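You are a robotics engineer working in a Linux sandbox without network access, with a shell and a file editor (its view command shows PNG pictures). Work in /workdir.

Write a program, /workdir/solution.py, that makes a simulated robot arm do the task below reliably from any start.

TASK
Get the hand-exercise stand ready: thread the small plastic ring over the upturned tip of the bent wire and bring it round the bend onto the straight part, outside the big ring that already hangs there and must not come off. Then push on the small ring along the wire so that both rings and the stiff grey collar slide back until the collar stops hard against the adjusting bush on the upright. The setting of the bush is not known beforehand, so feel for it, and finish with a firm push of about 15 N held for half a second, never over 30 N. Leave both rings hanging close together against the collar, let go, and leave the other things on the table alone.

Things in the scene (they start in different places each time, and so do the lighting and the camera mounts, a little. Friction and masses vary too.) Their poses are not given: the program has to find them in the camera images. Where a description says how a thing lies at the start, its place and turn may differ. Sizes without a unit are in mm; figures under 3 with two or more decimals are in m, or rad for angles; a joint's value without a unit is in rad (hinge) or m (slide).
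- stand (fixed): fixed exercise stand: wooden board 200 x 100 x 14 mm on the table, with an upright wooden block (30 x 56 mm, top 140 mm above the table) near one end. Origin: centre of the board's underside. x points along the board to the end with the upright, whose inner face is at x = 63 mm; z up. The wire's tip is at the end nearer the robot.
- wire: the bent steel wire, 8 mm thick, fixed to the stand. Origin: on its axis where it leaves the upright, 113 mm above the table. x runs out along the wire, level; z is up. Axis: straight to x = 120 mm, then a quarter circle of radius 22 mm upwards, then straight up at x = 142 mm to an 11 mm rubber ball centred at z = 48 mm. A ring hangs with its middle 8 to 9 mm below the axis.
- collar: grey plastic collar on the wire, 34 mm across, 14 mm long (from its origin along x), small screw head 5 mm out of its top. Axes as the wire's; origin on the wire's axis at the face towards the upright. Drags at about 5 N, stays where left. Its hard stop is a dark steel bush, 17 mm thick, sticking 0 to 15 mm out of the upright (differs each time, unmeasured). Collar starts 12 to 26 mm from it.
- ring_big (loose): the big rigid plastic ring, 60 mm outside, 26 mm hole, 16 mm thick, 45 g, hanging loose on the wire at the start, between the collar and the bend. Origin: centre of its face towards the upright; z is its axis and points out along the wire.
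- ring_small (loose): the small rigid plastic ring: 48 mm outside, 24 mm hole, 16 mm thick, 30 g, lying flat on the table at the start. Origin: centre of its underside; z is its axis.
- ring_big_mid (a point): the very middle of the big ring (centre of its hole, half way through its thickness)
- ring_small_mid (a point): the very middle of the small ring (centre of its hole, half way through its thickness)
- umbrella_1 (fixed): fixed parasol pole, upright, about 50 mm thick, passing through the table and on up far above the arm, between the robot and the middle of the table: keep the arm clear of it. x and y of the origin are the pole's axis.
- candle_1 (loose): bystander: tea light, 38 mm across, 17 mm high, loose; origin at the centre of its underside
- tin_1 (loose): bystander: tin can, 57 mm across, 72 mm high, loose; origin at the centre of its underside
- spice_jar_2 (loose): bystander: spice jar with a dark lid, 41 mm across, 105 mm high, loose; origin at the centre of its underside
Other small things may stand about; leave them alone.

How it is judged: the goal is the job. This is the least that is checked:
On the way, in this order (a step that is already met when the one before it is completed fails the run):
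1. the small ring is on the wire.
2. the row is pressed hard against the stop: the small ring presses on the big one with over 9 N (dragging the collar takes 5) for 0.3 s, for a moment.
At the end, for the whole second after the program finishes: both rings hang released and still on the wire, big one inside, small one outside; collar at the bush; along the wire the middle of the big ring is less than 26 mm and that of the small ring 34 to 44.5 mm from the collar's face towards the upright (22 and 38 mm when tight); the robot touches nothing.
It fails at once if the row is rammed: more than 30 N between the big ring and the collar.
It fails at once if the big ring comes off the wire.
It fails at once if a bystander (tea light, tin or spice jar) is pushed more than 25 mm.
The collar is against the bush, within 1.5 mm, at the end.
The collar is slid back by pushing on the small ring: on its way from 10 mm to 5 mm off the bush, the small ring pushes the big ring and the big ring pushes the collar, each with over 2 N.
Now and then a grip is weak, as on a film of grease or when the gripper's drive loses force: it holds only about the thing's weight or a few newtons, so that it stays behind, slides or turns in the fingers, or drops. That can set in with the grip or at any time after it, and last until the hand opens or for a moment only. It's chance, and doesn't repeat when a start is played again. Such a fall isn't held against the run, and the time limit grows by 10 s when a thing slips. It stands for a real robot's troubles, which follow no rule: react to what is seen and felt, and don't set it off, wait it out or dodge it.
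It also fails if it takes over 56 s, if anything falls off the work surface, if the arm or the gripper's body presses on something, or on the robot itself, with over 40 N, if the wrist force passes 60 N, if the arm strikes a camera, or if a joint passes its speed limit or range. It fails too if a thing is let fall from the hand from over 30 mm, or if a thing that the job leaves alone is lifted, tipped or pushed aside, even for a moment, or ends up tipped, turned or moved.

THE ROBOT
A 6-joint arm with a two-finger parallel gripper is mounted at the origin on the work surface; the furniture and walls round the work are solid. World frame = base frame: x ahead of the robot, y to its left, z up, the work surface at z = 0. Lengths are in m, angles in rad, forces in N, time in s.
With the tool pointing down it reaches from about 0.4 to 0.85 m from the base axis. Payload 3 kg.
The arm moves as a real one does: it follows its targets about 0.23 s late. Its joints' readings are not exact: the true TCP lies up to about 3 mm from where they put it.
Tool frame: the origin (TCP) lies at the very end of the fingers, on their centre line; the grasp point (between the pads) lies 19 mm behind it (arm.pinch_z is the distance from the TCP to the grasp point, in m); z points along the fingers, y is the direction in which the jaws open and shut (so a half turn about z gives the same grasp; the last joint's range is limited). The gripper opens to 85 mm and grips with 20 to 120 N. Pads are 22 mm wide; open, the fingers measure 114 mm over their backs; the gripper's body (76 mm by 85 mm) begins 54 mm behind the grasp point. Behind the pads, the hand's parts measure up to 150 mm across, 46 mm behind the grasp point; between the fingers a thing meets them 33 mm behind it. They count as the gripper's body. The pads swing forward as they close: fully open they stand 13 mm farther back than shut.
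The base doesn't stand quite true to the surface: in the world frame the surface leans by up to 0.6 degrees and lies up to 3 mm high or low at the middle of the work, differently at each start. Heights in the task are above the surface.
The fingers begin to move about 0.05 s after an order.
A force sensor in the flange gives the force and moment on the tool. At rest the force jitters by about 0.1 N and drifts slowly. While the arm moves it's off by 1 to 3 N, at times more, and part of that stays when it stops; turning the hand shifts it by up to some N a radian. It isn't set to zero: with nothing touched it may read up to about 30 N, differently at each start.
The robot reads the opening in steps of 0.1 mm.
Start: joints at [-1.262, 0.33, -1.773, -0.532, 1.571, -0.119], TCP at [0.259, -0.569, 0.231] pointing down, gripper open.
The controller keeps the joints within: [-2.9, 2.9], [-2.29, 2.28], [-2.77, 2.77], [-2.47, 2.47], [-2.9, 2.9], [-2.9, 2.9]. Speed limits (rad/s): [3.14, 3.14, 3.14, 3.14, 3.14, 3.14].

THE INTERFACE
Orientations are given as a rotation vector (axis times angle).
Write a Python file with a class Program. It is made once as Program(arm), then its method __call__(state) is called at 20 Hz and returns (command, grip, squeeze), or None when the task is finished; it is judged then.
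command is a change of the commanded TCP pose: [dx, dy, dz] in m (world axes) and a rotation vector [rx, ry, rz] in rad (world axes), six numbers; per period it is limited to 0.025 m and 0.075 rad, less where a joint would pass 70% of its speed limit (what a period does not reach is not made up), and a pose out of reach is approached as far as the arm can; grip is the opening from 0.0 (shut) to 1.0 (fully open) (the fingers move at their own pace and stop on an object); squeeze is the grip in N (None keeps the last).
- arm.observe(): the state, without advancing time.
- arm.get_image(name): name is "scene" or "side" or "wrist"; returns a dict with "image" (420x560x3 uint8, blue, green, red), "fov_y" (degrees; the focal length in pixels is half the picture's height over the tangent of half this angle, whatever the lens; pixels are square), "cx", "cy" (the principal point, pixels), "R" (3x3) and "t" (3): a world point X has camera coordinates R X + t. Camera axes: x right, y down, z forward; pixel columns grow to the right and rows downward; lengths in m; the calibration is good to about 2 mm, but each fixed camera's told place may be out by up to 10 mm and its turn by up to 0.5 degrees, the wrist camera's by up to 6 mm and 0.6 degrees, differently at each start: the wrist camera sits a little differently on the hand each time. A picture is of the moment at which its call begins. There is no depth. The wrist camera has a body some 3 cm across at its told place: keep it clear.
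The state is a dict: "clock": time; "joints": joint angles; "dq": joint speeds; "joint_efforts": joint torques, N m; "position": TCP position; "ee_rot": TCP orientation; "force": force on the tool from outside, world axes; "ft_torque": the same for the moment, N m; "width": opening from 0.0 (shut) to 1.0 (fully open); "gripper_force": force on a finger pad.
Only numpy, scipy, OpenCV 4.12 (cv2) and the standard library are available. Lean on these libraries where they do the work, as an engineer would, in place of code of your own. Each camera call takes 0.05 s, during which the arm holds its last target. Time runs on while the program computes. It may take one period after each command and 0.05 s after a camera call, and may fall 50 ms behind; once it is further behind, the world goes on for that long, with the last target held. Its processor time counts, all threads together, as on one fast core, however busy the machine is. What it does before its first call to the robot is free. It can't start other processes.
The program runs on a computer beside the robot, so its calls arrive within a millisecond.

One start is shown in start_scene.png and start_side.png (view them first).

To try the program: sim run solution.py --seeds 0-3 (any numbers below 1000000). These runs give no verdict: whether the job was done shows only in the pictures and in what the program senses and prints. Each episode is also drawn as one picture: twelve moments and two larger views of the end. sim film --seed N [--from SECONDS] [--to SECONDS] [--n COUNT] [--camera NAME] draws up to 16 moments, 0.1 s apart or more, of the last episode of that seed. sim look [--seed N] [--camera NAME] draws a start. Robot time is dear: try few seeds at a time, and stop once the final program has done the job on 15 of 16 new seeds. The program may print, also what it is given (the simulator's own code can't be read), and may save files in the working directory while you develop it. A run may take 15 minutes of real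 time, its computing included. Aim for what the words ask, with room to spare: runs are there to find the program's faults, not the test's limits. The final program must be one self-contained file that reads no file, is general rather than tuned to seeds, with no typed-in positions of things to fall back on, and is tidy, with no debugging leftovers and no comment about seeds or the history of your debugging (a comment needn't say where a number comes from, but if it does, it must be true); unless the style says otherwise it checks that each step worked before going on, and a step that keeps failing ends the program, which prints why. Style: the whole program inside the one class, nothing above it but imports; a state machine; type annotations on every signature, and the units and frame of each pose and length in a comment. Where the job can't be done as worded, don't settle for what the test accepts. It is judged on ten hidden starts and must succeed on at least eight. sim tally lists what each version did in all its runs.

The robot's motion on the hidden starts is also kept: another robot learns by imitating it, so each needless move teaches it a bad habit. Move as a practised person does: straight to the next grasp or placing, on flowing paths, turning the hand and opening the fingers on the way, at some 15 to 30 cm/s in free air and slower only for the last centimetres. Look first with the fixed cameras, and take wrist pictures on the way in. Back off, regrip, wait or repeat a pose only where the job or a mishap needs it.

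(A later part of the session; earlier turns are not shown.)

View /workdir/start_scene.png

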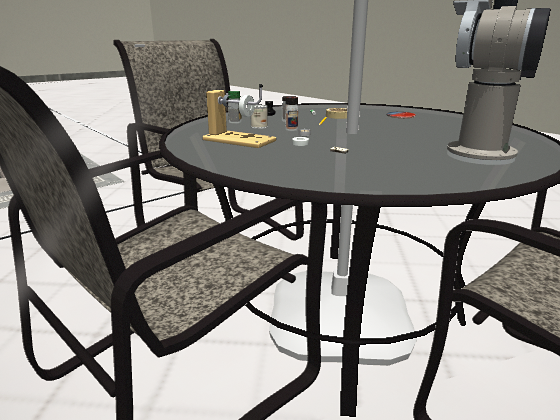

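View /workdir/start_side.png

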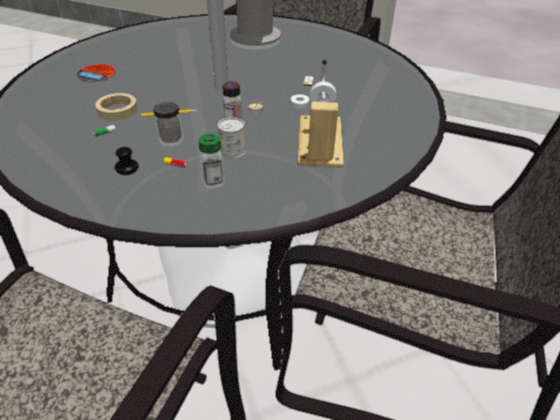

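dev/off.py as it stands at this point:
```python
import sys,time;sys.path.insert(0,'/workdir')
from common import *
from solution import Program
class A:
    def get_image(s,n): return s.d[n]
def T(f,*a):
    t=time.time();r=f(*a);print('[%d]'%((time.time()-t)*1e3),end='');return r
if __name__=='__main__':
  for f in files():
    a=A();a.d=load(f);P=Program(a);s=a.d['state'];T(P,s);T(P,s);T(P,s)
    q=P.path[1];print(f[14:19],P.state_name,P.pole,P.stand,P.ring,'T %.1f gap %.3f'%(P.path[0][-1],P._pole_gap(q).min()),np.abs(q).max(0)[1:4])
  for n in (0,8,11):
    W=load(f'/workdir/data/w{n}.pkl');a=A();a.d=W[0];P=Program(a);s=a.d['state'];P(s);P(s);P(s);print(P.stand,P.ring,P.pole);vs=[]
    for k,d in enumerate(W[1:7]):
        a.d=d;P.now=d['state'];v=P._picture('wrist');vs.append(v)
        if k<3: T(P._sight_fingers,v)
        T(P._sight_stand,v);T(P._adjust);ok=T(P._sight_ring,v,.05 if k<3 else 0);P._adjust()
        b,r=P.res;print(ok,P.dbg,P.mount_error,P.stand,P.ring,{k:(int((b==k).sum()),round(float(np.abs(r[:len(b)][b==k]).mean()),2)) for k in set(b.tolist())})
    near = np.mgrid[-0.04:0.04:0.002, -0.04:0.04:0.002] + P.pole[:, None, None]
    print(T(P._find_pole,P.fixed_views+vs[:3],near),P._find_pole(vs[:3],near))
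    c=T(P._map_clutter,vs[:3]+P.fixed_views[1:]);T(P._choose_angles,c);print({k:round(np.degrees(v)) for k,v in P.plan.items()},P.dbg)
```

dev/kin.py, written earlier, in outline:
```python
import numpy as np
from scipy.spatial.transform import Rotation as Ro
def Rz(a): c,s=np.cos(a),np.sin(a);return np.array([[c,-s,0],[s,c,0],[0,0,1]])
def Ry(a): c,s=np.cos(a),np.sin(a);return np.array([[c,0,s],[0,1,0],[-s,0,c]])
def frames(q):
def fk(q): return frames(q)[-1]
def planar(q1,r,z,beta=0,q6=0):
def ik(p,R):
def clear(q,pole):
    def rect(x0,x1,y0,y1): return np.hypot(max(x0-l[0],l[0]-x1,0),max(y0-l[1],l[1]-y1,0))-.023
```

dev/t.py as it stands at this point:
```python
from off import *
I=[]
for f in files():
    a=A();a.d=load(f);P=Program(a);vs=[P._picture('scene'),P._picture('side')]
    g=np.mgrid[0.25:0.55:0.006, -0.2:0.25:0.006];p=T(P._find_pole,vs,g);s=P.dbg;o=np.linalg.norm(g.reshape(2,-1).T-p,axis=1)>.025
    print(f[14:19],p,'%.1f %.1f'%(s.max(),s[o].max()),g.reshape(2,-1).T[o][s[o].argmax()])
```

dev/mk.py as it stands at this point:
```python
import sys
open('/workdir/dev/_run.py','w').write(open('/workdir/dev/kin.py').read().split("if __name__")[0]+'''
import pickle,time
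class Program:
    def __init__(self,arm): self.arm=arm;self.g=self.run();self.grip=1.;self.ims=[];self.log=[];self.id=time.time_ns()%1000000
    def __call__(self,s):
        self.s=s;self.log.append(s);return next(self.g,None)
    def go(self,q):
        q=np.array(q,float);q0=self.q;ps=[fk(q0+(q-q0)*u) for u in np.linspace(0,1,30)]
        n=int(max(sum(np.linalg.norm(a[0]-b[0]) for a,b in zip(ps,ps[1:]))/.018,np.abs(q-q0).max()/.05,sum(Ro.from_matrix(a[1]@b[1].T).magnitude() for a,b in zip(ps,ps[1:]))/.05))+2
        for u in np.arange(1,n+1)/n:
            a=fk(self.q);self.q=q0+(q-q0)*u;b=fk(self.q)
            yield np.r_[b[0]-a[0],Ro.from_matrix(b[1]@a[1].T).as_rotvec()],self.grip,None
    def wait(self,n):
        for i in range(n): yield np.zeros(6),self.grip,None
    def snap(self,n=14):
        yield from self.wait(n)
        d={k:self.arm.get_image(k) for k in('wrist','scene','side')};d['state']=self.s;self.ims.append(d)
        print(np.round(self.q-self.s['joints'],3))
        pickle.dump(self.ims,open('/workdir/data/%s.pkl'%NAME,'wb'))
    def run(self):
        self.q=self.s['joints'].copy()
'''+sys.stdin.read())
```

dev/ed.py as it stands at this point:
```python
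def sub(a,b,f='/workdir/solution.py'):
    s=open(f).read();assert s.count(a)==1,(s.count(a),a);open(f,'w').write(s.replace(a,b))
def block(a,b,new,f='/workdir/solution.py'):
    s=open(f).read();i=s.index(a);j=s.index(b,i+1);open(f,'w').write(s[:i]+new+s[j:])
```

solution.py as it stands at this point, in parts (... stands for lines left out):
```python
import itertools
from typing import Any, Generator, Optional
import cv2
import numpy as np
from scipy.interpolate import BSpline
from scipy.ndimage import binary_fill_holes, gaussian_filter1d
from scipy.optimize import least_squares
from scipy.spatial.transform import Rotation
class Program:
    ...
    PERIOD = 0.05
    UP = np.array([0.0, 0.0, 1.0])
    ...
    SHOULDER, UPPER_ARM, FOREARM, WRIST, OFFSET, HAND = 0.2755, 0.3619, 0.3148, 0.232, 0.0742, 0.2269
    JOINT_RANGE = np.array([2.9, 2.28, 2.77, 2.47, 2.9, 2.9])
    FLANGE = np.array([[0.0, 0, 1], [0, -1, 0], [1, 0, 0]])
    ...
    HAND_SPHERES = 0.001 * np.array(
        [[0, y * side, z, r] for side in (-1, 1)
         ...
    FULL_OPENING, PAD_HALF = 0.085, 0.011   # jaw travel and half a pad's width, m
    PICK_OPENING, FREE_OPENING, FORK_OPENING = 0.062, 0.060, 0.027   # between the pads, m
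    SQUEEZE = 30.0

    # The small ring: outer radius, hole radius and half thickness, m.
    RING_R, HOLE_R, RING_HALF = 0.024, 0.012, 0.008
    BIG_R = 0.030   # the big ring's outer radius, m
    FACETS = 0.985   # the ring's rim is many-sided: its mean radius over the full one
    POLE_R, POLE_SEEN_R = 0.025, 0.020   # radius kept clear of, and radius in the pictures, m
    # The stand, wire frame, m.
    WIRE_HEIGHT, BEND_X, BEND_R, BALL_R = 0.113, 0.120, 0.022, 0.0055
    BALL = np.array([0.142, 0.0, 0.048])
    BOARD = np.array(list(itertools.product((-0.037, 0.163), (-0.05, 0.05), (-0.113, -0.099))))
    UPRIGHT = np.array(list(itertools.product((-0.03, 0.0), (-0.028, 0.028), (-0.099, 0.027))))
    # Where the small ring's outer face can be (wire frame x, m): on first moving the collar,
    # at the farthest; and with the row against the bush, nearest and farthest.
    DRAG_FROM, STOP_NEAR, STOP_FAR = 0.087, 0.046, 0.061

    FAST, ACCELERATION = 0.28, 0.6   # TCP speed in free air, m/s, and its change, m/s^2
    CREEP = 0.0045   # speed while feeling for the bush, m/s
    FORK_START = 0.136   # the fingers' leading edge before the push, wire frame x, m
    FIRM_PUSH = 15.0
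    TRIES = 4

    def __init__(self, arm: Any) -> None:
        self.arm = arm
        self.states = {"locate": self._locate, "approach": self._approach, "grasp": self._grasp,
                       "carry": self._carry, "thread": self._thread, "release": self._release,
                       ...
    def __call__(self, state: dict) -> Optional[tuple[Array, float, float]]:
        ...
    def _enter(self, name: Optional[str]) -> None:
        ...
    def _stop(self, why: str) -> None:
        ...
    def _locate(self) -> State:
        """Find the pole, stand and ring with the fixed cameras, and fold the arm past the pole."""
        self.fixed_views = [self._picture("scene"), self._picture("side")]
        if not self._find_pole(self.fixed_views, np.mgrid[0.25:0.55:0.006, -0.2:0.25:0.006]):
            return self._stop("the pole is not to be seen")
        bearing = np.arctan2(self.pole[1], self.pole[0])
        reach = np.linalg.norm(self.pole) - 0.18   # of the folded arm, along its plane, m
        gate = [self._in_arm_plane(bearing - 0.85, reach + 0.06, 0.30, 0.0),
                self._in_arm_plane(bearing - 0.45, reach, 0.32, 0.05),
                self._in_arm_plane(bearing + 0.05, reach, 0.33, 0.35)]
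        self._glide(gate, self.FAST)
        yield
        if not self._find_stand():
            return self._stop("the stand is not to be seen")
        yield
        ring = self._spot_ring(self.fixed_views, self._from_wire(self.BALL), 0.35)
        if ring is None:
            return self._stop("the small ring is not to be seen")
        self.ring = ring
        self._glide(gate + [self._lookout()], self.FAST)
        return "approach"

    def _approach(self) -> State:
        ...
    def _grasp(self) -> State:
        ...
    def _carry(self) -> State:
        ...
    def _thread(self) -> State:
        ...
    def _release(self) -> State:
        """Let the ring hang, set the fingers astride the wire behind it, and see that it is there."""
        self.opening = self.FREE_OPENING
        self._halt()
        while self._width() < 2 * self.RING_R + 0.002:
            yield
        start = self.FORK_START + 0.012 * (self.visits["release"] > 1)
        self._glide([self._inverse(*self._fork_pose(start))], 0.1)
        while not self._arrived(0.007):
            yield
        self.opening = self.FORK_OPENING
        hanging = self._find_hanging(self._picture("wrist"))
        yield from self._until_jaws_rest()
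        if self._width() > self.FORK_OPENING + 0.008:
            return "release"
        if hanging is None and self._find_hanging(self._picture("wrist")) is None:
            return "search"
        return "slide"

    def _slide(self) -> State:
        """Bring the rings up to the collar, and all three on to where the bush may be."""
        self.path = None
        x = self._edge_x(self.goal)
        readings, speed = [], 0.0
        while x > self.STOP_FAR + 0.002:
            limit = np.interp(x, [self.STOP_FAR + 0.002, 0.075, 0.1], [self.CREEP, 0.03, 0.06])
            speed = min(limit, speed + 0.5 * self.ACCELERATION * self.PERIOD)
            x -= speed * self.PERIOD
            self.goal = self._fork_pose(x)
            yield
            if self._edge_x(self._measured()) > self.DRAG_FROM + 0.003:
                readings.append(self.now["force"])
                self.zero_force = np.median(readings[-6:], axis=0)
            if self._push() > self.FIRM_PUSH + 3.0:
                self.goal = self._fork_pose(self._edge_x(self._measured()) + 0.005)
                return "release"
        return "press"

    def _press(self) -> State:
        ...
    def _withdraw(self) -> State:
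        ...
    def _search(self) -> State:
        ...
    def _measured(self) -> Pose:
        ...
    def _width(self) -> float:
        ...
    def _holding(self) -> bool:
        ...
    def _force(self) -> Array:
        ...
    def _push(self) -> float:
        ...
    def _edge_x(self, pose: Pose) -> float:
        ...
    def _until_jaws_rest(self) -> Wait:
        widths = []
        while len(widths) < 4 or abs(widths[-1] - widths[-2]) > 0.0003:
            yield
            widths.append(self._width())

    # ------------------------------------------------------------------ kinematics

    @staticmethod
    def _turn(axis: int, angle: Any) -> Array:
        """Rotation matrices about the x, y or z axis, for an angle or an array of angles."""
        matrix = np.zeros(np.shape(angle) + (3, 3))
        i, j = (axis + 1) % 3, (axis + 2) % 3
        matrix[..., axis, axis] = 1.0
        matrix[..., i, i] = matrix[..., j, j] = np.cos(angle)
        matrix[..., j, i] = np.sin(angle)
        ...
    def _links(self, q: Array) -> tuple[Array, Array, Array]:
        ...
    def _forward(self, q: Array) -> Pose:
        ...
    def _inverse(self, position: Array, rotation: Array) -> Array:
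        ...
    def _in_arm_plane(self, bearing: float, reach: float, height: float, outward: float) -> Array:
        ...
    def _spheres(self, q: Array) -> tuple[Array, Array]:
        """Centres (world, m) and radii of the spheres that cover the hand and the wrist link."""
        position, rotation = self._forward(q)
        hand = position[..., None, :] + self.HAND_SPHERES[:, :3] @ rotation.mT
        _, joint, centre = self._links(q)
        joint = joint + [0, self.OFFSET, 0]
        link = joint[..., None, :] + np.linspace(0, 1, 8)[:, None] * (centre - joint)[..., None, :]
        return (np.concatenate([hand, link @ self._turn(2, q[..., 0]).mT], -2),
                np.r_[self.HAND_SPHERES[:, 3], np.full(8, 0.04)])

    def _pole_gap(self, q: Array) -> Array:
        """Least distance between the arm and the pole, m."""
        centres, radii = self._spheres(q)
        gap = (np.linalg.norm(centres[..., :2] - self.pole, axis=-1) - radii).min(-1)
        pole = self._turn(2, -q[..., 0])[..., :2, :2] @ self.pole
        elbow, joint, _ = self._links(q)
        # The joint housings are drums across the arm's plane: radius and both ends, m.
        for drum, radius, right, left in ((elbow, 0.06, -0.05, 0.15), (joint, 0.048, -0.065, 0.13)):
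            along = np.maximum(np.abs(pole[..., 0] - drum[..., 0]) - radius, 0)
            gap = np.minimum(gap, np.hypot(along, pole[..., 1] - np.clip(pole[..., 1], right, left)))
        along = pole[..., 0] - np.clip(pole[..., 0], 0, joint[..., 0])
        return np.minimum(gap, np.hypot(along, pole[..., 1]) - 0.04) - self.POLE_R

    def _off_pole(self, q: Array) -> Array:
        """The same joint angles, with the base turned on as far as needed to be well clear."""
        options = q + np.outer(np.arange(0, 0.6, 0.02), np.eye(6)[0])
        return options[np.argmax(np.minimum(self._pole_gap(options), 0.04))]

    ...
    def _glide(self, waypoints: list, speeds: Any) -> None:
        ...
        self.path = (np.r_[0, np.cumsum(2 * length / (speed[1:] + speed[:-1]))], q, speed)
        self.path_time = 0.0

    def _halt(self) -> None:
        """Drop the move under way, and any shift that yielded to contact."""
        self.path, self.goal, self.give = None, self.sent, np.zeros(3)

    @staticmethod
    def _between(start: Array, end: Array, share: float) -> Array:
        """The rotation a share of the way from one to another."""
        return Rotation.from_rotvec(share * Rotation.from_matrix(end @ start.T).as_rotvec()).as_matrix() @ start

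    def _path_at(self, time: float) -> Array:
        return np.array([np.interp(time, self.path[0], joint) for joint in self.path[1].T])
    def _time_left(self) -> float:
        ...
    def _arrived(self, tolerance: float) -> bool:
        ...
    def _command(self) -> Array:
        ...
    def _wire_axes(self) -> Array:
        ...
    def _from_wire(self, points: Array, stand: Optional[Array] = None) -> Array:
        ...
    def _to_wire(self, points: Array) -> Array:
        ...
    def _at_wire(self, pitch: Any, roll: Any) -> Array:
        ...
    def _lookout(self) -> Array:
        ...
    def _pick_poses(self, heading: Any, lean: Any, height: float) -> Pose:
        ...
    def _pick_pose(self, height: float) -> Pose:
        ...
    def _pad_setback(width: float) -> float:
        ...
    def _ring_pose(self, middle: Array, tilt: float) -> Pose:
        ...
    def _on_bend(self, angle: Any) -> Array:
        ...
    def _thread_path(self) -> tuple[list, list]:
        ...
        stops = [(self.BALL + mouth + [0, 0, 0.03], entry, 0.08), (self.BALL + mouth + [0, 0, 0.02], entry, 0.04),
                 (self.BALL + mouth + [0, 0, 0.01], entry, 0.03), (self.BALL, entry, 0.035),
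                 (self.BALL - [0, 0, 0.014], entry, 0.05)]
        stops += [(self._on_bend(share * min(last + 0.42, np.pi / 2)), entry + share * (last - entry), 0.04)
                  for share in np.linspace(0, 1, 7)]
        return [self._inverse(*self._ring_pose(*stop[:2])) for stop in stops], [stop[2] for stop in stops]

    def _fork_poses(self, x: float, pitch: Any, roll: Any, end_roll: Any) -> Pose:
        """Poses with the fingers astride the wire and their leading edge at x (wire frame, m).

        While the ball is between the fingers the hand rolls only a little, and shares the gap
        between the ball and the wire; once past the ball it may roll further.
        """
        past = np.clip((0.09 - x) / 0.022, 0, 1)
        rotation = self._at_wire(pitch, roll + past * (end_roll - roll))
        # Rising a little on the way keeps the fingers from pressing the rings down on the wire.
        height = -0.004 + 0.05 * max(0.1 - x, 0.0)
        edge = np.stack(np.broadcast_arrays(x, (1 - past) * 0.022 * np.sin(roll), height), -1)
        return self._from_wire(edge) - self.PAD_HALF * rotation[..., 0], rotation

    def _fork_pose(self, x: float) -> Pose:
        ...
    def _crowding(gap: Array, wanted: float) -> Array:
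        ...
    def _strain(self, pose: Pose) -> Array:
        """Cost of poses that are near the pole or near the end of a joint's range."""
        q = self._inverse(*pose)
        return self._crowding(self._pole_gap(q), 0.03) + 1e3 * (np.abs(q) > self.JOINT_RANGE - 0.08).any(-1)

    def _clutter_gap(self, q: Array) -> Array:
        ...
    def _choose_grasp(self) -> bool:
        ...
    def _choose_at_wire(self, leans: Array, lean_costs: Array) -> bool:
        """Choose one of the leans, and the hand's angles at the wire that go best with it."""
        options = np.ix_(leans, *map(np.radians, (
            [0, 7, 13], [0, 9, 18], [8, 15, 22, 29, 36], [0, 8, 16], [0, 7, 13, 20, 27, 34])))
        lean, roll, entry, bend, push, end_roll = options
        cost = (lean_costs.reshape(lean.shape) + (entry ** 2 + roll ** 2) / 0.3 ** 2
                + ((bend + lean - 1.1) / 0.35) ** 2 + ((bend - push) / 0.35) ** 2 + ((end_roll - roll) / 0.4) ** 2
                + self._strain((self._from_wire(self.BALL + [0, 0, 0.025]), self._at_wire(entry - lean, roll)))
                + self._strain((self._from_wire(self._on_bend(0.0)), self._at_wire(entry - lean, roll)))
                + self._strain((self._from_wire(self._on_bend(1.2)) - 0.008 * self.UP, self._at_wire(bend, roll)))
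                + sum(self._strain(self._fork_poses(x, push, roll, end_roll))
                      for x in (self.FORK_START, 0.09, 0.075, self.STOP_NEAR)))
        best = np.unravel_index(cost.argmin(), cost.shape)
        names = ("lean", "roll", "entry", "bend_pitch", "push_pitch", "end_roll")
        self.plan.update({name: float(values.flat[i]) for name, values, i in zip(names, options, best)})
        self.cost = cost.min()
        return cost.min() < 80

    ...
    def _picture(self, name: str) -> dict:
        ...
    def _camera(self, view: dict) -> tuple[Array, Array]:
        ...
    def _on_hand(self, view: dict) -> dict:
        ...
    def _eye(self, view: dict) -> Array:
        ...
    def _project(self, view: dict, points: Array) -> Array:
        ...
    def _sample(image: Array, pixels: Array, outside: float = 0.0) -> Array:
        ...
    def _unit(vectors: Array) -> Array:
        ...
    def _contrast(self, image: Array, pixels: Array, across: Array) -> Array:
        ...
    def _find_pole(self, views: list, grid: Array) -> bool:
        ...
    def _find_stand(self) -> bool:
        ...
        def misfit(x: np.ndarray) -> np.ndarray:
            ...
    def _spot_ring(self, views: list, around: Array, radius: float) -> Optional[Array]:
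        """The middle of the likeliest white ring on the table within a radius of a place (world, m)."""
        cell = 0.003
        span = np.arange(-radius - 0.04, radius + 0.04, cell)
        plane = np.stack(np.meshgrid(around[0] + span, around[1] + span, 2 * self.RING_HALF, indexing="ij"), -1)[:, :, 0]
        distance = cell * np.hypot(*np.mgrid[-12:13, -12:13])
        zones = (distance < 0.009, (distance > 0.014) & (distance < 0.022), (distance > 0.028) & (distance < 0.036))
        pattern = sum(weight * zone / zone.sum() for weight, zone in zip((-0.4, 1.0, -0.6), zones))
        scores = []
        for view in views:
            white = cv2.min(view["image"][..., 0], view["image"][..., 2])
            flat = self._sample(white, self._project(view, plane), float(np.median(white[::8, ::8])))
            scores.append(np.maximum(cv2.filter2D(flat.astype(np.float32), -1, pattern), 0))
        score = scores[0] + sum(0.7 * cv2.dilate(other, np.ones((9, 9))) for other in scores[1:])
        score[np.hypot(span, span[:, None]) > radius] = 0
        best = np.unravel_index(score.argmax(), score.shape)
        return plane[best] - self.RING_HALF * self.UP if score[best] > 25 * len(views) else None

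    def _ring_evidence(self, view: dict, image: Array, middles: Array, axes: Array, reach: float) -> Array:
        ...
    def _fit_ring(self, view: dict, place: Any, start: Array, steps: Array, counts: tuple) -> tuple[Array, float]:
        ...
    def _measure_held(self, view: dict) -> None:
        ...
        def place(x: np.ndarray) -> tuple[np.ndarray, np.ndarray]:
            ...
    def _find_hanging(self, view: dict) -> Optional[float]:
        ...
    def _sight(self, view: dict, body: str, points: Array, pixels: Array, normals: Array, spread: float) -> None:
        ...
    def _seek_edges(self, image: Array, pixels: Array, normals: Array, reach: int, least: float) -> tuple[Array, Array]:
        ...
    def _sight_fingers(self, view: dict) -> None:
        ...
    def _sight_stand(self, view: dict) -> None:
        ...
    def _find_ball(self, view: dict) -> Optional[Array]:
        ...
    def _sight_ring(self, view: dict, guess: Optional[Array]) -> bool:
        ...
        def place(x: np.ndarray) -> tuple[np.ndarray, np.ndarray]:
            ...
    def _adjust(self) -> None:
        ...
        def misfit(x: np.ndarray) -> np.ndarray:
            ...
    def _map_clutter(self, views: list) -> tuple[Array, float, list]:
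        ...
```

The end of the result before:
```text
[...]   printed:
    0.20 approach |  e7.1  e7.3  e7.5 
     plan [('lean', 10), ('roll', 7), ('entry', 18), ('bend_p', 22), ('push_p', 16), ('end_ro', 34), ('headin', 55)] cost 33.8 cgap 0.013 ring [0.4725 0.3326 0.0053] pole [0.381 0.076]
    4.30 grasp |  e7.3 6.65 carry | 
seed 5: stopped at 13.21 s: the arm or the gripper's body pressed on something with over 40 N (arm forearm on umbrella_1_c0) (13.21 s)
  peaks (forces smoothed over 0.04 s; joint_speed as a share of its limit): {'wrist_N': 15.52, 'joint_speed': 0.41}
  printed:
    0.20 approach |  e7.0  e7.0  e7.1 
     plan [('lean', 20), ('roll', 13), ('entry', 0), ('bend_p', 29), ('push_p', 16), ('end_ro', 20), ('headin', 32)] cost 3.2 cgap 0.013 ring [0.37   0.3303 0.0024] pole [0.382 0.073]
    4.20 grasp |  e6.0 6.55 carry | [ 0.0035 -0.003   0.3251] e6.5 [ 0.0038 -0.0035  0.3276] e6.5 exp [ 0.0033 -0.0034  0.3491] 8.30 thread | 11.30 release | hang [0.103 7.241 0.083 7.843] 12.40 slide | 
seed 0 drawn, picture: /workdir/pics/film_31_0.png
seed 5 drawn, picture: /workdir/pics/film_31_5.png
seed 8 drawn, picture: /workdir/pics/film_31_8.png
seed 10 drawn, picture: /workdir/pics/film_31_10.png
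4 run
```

```bash
cd /workdir/dev; ls -t ../data/r_*; cat > t.py <<'E'
from off import *
from kin import Rz
import os
for f in sorted(glob.glob('/workdir/data/r_*'),key=os.path.getmtime)[-4:]:
    D=load(f);P=Program(None);P.__dict__.update(D['end']);print(f,P.stand,P.pole)
    L=D['L'];k=int(np.argmin([l['gap'] for l in L[90:]]))+90
    for l in (L[-8::2]+L[-1:] if L[-1]['name'] else L[k:k+1]):
        for q in (l['joints'],P._inverse(*l['sent'])):
            e,j,c=P._links(q);print('%.2f'%l['clock'],l['name'],q[:4],'pole',(Rz(-q[0])[:2,:2]@P.pole),'elbow',e[[0,2]],'j4',j[[0,2]],'gap %.3f'%P._pole_gap(q),l['joint_efforts'][:3].round(0))
E
python3 t.py; cd ..; sim film --seed 10 --from 7.6 --to 8 --n 4 --camera scene
```

```text
../data/r_541974.pkl
../data/r_090303.pkl
../data/r_685331.pkl
../data/r_507371.pkl
/workdir/data/r_507371.pkl [ 0.6446  0.274   0.1109 -2.73  ] [0.381 0.076]
7.40 carry [ 0.5079  0.5279 -1.9582 -0.765 ] pole [ 0.3699 -0.1189] elbow [0.1823 0.5881] j4 [0.3742 0.3386] gap 0.029 [ 14. -78.  33.]
7.40 carry [ 0.5333  0.359  -1.9596 -0.6774] pole [ 0.3667 -0.1283] elbow [0.1272 0.6143] j4 [0.358  0.4002] gap 0.038 [ 14. -78.  33.]
7.50 carry [ 0.5105  0.4678 -1.958  -0.7272] pole [ 0.3696 -0.1199] elbow [0.1632 0.5985] j4 [0.3698 0.361 ] gap 0.030 [ 16. -77.  25.]
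7.50 carry [ 0.5219  0.2962 -1.9994 -0.7005] pole [ 0.3682 -0.1241] elbow [0.1056 0.6216] j4 [0.3413 0.4129] gap 0.034 [ 16. -77.  25.]
7.60 carry [ 0.5157  0.4061 -1.9603 -0.7058] pole [ 0.3689 -0.1218] elbow [0.143 0.608] j4 [0.3633 0.3831] gap 0.032 [ 14. -72.  -2.]
7.60 carry [ 0.4892  0.2501 -2.0619 -0.7612] pole [ 0.372 -0.112] elbow [0.0896 0.6261] j4 [0.3218 0.4136] gap 0.022 [ 14. -72.  -2.]
7.70 carry [ 0.5154  0.3456 -1.9856 -0.7046] pole [ 0.369  -0.1217] elbow [0.1226 0.616 ] j4 [0.3507 0.3991] gap 0.032 [-23. -66.  -1.]
7.70 carry [ 0.4525  0.2232 -2.1225 -0.828 ] pole [ 0.3759 -0.0982] elbow [0.0801 0.6284] j4 [0.305  0.4082] gap 0.015 [-23. -66.  -1.]
7.80 carry [ 0.501   0.2949 -2.0288 -0.7334] pole [ 0.3707 -0.1163] elbow [0.1052 0.6218] j4 [0.3349 0.4065] gap 0.026 [-17. -59.   3.]
7.80 carry [ 0.4263  0.2105 -2.1614 -0.875 ] pole [ 0.3783 -0.0884] elbow [0.0756 0.6294] j4 [0.2947 0.4033] gap 0.018 [-17. -59.   3.]
/workdir/data/r_685331.pkl [ 0.627   0.362   0.1107 -2.655 ] [0.382 0.073]
12.60 slide [ 0.4783  0.6744 -2.2594 -1.65  ] pole [ 0.3727 -0.111 ] elbow [0.226  0.5582] j4 [0.2909 0.2502] gap 0.032 [-16. -65.  12.]
12.60 slide [ 0.479   0.6818 -2.2233 -1.6221] pole [ 0.3727 -0.1113] elbow [0.2281 0.5565] j4 [0.3018 0.2505] gap 0.027 [-16. -65.  12.]
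12.70 slide [ 0.4783  0.6744 -2.2555 -1.6426] pole [ 0.3727 -0.111 ] elbow [0.226  0.5582] j4 [0.2921 0.2504] gap 0.031 [-15. -48.  28.]
12.70 slide [ 0.4791  0.6868 -2.2032 -1.607 ] pole [ 0.3726 -0.1113] elbow [0.2295 0.5553] j4 [0.3078 0.2505] gap 0.024 [-15. -48.  28.]
12.80 slide [ 0.4783  0.6744 -2.2391 -1.6315] pole [ 0.3727 -0.111 ] elbow [0.226  0.5582] j4 [0.2972 0.2515] gap 0.029 [-15. -17.  27.]
12.80 slide [ 0.4792  0.692  -2.1831 -1.5921] pole [ 0.3726 -0.1113] elbow [0.2309 0.5541] j4 [0.3138 0.2505] gap 0.023 [-15. -17.  27.]
12.90 slide [ 0.4783  0.6766 -2.2195 -1.6182] pole [ 0.3727 -0.111 ] elbow [0.2266 0.5577] j4 [0.3031 0.2523] gap 0.026 [-14.  -8.  27.]
12.90 slide [ 0.4792  0.6975 -2.1628 -1.5772] pole [ 0.3726 -0.1114] elbow [0.2324 0.5529] j4 [0.3198 0.2505] gap 0.022 [-14.  -8.  27.]
12.95 slide [ 0.4783  0.6797 -2.2095 -1.611 ] pole [ 0.3727 -0.111 ] elbow [0.2275 0.557 ] j4 [0.3061 0.2522] gap 0.025 [-14.  -9.  27.]
12.95 slide [ 0.4793  0.7003 -2.1526 -1.5698] pole [ 0.3726 -0.1114] elbow [0.2332 0.5522] j4 [0.3228 0.2505] gap 0.021 [-14.  -9.  27.]
/workdir/data/r_090303.pkl [ 0.587   0.4082  0.1117 -2.8116] [0.375 0.073]
7.45 carry [ 0.4132  0.2636 -2.269  -0.9618] pole [ 0.3728 -0.0837] elbow [0.0943 0.6249] j4 [0.2744 0.3667] gap 0.029 [ 16. -55.  32.]
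7.45 carry [ 0.5041  0.1414 -2.1817 -0.7522] pole [ 0.3636 -0.1172] elbow [0.051  0.6338] j4 [0.2808 0.4187] gap 0.038 [ 16. -55.  32.]
/workdir/data/r_541974.pkl [ 0.5629  0.4515  0.114  -2.3591] [0.381 0.076]
7.75 carry [ 0.452   0.9697 -2.3797 -1.8161] pole [ 0.3759 -0.098 ] elbow [0.2985 0.4802] j4 [0.2335 0.1721] gap 0.026 [ 13. -29.  13.]
7.75 carry [ 0.453   0.9255 -2.3905 -1.7811] pole [ 0.3758 -0.0984] elbow [0.2891 0.4932] j4 [0.2345 0.1831] gap 0.030 [ 13. -29.  13.]
picture: /workdir/pics/part_2_10.png
```

```bash
cd /workdir/dev; python3 mk.py <<'E'
        pole=np.array([.381,.076,0]);az=np.arctan2(.076,.381)
        def probe(name,f,j,sign):
            u=0;E=[]
            while u<1:
                u+=.0025
                a=fk(self.q);self.q=f(u);b=fk(self.q)
                yield np.r_[b[0]-a[0],Ro.from_matrix(b[1]@a[1].T).as_rotvec()],1.,None
                E.append(self.s['joint_efforts'][j]*sign)
                if len(E)>30 and E[-1]-np.median(E[-20:-6])>3.5: break
            q=self.s['joints'];F=frames(q);B=Rz(-q[0])
            print(name,round(u,2),'pole',(B@pole).round(4),'elbow',(B@F[1][0]).round(3),'j4',(B@F[2][0]).round(3),np.round(E[-8:],1))
            yield from self.go(f(max(u-.3,0)))
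        yield from self.go(planar(-.4,.21,.33))
        yield from self.go(planar(.3,.21,.33))
        yield from self.go(planar(.6,.4,.3))
        yield from self.go(planar(.6,.605,.25))
        yield from self.go(planar(az+.35,.605,.25))
        yield from probe('j4 side',lambda u:planar(az+.35-.2*u,.605,.25),0,-1)
        yield from self.go(planar(az+.35,.51,.25))
        yield from self.go(planar(az+.16,.51,.25))
        yield from probe('j4 front',lambda u:planar(az+.16,.51+.08*u,.25),2,1)
        yield from self.go(planar(az+.06,.46,.25))
        yield from probe('link side',lambda u:planar(az+.06-.2*u,.46,.25),0,-1)
NAME='x'
E
cd ..; sim run dev/_run.py --seeds 8
```

```text
seed 8: ran (20.5 s)
  peaks (forces smoothed over 0.04 s; joint_speed as a share of its limit): {'wrist_N': 2.15, 'joint_speed': 0.3}
  printed:
    j4 side 0.3 pole [ 0.3719 -0.1123  0.    ] elbow [0.095 0.    0.625] j4 [ 0.373 -0.     0.477] [15.6 15.6 15.6 15.6 15.6 16.5 17.6 20.3]
    j4 front 0.08 pole [ 0.3836 -0.0617  0.    ] elbow [0.012 0.    0.637] j4 [ 0.283 -0.     0.477] [39.7 39.5 39.5 39.5 39.5 39.5 39.6 39.5]
    link side 0.31 pole [ 0.3885 -0.0005  0.    ] elbow [-0.045 -0.     0.635] j4 [0.228 0.    0.477] [15.6 15.6 15.6 15.6 15.6 15.8 17.5 19.1]
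seed 8 drawn, picture: /workdir/pics/film_32_8.png
1 run
```

```bash
cd /workdir/dev; python3 mk.py <<'E'
        pole=np.array([.381,.076,0]);az=np.arctan2(.076,.381)
        def probe(name,f,j,sign):
            u=0;E=[]
            yield from self.go(f(0))
            yield from self.wait(8)
            while u<1:
                u+=.007
                a=fk(self.q);self.q=f(u);b=fk(self.q)
                yield np.r_[b[0]-a[0],Ro.from_matrix(b[1]@a[1].T).as_rotvec()],1.,None
                E.append(self.s['joint_efforts'][j]*sign)
                if len(E)>32 and abs(E[-1]-np.median(E[-8:-3]))>2.5: break
            q=self.s['joints'];F=frames(q);B=Rz(-q[0])
            print(name,round(u,2),'pole',(B@pole).round(4),'elbow',(B@F[1][0]).round(3),'j4',(B@F[2][0]).round(3),np.round(E[-8:],1))
            yield from self.go(f(0))
        yield from self.go(planar(-.4,.21,.33))
        yield from self.go(planar(.3,.21,.33))
        yield from self.go(planar(.6,.4,.3))
        yield from self.go(planar(.6,.605,.2))
        yield from self.go(planar(.55,.605,.07,0))
        yield from probe('j4 side low',lambda u:planar(az+.33-.1*u,.605,.07),0,-1)
        yield from self.go(planar(az+.35,.605,.2))
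        yield from self.go(planar(az+.35,.505,.2))
        yield from probe('j4 front',lambda u:planar(az+.15,.515+.04*u,.2),1,1)
        yield from probe('j4 front mid',lambda u:planar(az+.06,.515+.04*u,.2),1,1)
        yield from probe('j4 front corner',lambda u:planar(az+.24,.515+.05*u,.2),1,1)
        yield from self.go(planar(az+.1,.47,.2))
        yield from probe('link side low',lambda u:planar(az+.03-.1*u,.47,.04),0,-1)
        yield from self.go(planar(az+.03,.39,.25))
        yield from probe('hand side',lambda u:planar(az+.04-.1*u,.385,.25,0,1.57),0,-1)
NAME='x'
E
cd ..; sim run dev/_run.py --seeds 5
```

```text
seed 5: stopped at 24.87 s: the arm or the gripper's body pressed on something with over 40 N (gripper body on umbrella_1_c0) (24.87 s)
  peaks (forces smoothed over 0.04 s; joint_speed as a share of its limit): {'wrist_N': 45.8, 'joint_speed': 0.3}
  printed:
    j4 side low 0.23 pole [ 0.3698 -0.1192  0.    ] elbow [0.213 0.    0.568] j4 [0.373 0.    0.297] [15.9 15.9 15.9 16.5 20.2 22.5 24.4 26. ]
    j4 front 0.44 pole [ 0.3842 -0.0579  0.    ] elbow [ 0.06  -0.     0.632] j4 [0.299 0.    0.427] [-0.3 -0.4 -0.4 -0.4 -0.5 -0.4  1.2  4.2]
    j4 front mid 0.53 pole [ 0.3878 -0.0231  0.    ] elbow [ 0.063 -0.     0.632] j4 [0.303 0.    0.427] [-0.7 -0.7 -0.7 -0.8 -0.8 -0.8 -0.8  3. ]
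    j4 front corner 0.36 pole [ 0.3774 -0.0922  0.    ] elbow [ 0.06  -0.     0.632] j4 [ 0.299 -0.     0.427] [-0.3 -0.3 -0.3 -0.4 -0.4 -0.3  1.1  3.6]
    link side low 0.35 pole [0.3885 0.0007 0.    ] elbow [ 0.197 -0.     0.579] j4 [ 0.238 -0.     0.267] [15.9 15.8 15.9 15.8 15.8 15.9 16.5 19.7]
seed 5 drawn, picture: /workdir/pics/film_33_5.png
1 run
```

```bash
cd /workdir/dev; python3 - <<'E'
from ed import *
sub("POLE_R, POLE_SEEN_R = 0.025, 0.020   # radius kept clear of, and radius in the pictures, m","POLE_R, POLE_SEEN_R = 0.037, 0.020   # the pole's radius to the touch and in the pictures, m")
sub("(joint, 0.048, -0.065, 0.13)","(joint, 0.048, -0.08, 0.13)")
sub("(elbow, 0.06, -0.05, 0.15)","(elbow, 0.06, -0.06, 0.15)")
sub("np.full(8, 0.04)","np.full(8, 0.038)")
sub("self._pole_gap(q), 0.03)","self._pole_gap(q), 0.024)")
sub("self._pole_gap(options), 0.04)","self._pole_gap(options), 0.03)")
sub("self.pole) - 0.18","self.pole) - 0.185")
block("    def _fork_poses","    @staticmethod\n    def _crowding",'''    def _push_poses(self, x: float, pitch: Any, roll: Any) -> Pose:
        """Poses for pushing, with the fingers' leading edge at x (wire frame, m).

        Rolled a little, the fingers stand astride the wire and share their gap between it and
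        the ball. Rolled far, they are shut and pass the tip on the side away from the pole.
        """
        beside = np.asarray(roll) > self.ASTRIDE_ROLL
        y = np.where(beside, -np.interp(x, [0.08, 0.1], [0.012, 0.015]), 0.022 * np.sin(roll))
        # Rising a little on the way keeps the fingers from pressing the rings down on the wire.
        z = np.where(beside, -0.001, -0.004) + 0.05 * max(0.1 - x, 0.0)
        rotation = self._at_wire(pitch, roll)
        return self._from_wire(np.stack(np.broadcast_arrays(x, y, z), -1)) - self.PAD_HALF * rotation[..., 0], rotation

    def _push_pose(self, x: float) -> Pose:
        return self._push_poses(x, self.plan["push_pitch"], self.plan["push_roll"])

''')
s=open('/workdir/solution.py').read().replace('_fork_pose','_push_pose').replace('FORK_START','PUSH_START');open('/workdir/solution.py','w').write(s)
sub("    FIRM_PUSH =","    ASTRIDE_ROLL = 0.25   # the most roll at which the ball still passes between the fingers\n    FIRM_PUSH =")
block("        options = np.ix_(","        best = np.unr",'''        options = np.ix_(leans, *map(np.radians, (
            [0, 6, 12, 17], [0, 7, 14, 20], [8, 15, 22, 29, 36], [0, 8, 16], [0, 7, 13, 32, 39, 46, 53])))
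        lean, roll, entry, bend, push, push_roll = options
        cost = (lean_costs.reshape(lean.shape) + (entry ** 2 + roll ** 2) / 0.25 ** 2
                + ((bend + lean - 1.1) / 0.4) ** 2 + ((bend - push) / 0.35) ** 2 + ((push_roll - roll) / 0.3) ** 2
                + self._strain((self._from_wire(self.BALL + [0, 0, 0.025]), self._at_wire(entry - lean, roll)))
                + self._strain((self._from_wire(self._on_bend(0.0)), self._at_wire(entry - lean, roll)))
                + self._strain((self._from_wire(self._on_bend(1.2)) - 0.008 * self.UP, self._at_wire(bend, roll)))
                + sum(self._strain(self._push_poses(x, push, push_roll)) for x in (self.PUSH_START, 0.09, self.STOP_NEAR)))
''')
sub('"push_pitch", "end_roll")','"push_pitch", "push_roll")')
E
cat > t.py <<'E'
from off import *
for f in files():
    a=A();a.d=load(f);P=Program(a);s=a.d['state'];P(s);P(s);P(s);g0=P._pole_gap(P.path[1]).min()
    P.clutter=(np.zeros(2),.003,[(.02,np.ones((5,5)))]);ok=P._choose_grasp();p=P.plan;P.held=np.array([0,-.007,p['lean']])
    g=lambda q:int(1e3*P._pole_gap(np.array(q)).min());tip=P._from_wire(P.BALL)
    print(f[14:19],'tip %.3f %.0f yaw %.0f'%(np.hypot(*tip[:2]),np.degrees(np.arctan2(tip[1],tip[0])),np.degrees(P.stand[3])+180),[round(np.degrees(v)) for v in p.values()],'cost %.1f'%P.cost,'fold %.0f'%(g0*1e3),'pick',g(P._inverse(*P._pick_pose(0))),'thr',g(P._thread_path()[0]),'push',g([P._inverse(*P._push_pose(x)) for x in np.linspace(.046,.136,8)]))
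E
python3 t.py
```

```text
s_0_3 tip 0.567 39 yaw 19 [0, 6, 0, 36, 16, 7, 21] cost 2.6 fold 27 pick 27 thr 26 push 23
s_1_6 tip 0.563 27 yaw 24 [0, 6, 14, 22, 16, 32, 32] cost 8.2 fold 40 pick 32 thr 17 push 16
s_2_1 tip 0.576 42 yaw 36 [0, 0, 0, 36, 16, 0, 15] cost 2.4 fold 13 pick 24 thr 29 push 29
s_3_3 tip 0.611 33 yaw 48 [30, 17, 0, 8, 8, 32, 38] cost 5.8 fold 62 pick 54 thr 13 push 54
s_4_4 tip 0.604 35 yaw 33 [20, 17, 0, 29, 16, 32, 32] cost 3.8 fold 50 pick 23 thr 16 push 55
s_5_6 tip 0.596 30 yaw 27 [30, 17, 0, 36, 16, 32, 32] cost 5.4 fold 46 pick 25 thr 1 push 38
s_6_8 tip 0.601 42 yaw 20 [10, 0, 0, 29, 16, 0, 17] cost 1.6 fold 30 pick 26 thr 35 push 37
s_7_8 tip 0.576 51 yaw 25 [10, 0, 0, 29, 16, 0, 19] cost 1.6 fold 46 pick 39 thr 80 push 82
s_8_4 tip 0.555 24 yaw 25 [-20, 17, 0, 22, 16, 46, -15] cost 13.8 fold 15 pick 20 thr 32 push 18
s_9_7 tip 0.487 28 yaw 21 [10, 0, 7, 22, 16, 0, 37] cost 2.3 fold 62 pick 72 thr 43 push 22
s_10_ tip 0.600 35 yaw 43 [30, 12, 0, 15, 8, 13, 72] cost 3.2 fold 35 pick 22 thr 22 push 24
s_11_ tip 0.581 37 yaw 43 [20, 6, 0, 29, 16, 13, 87] cost 3.9 fold 18 pick 27 thr 15 push 28
s_12_ tip 0.565 27 yaw 27 [0, 6, 20, 22, 16, 32, 34] cost 9.5 fold 44 pick 46 thr 23 push 16
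s_13_ tip 0.570 41 yaw 45 [40, 0, 0, 22, 16, 0, 31] cost 2.2 fold 33 pick 23 thr 37 push 36
s_14_ tip 0.594 37 yaw 24 [20, 6, 0, 29, 16, 13, 52] cost 1.8 fold 48 pick 45 thr 16 push 30
s_15_ tip 0.515 32 yaw 31 [40, 12, 0, 22, 16, 32, 34] cost 4.1 fold 53 pick 23 thr -8 push 43
s_16_ tip 0.478 31 yaw 31 [10, 0, 0, 22, 16, 0, 38] cost 2.0 fold 60 pick 65 thr 25 push 35
s_17_ tip 0.584 43 yaw 20 [40, 0, 0, 22, 16, 0, 34] cost 4.3 fold 34 pick 23 thr 32 push 34
s_18_ tip 0.519 26 yaw 30 [10, 12, 14, 22, 16, 32, 30] cost 5.1 fold 43 pick 25 thr 36 push 22
s_19_ tip 0.606 49 yaw 18 [20, 0, 0, 29, 16, 0, 62] cost 1.3 fold 65 pick 189 thr 79 push 82
```

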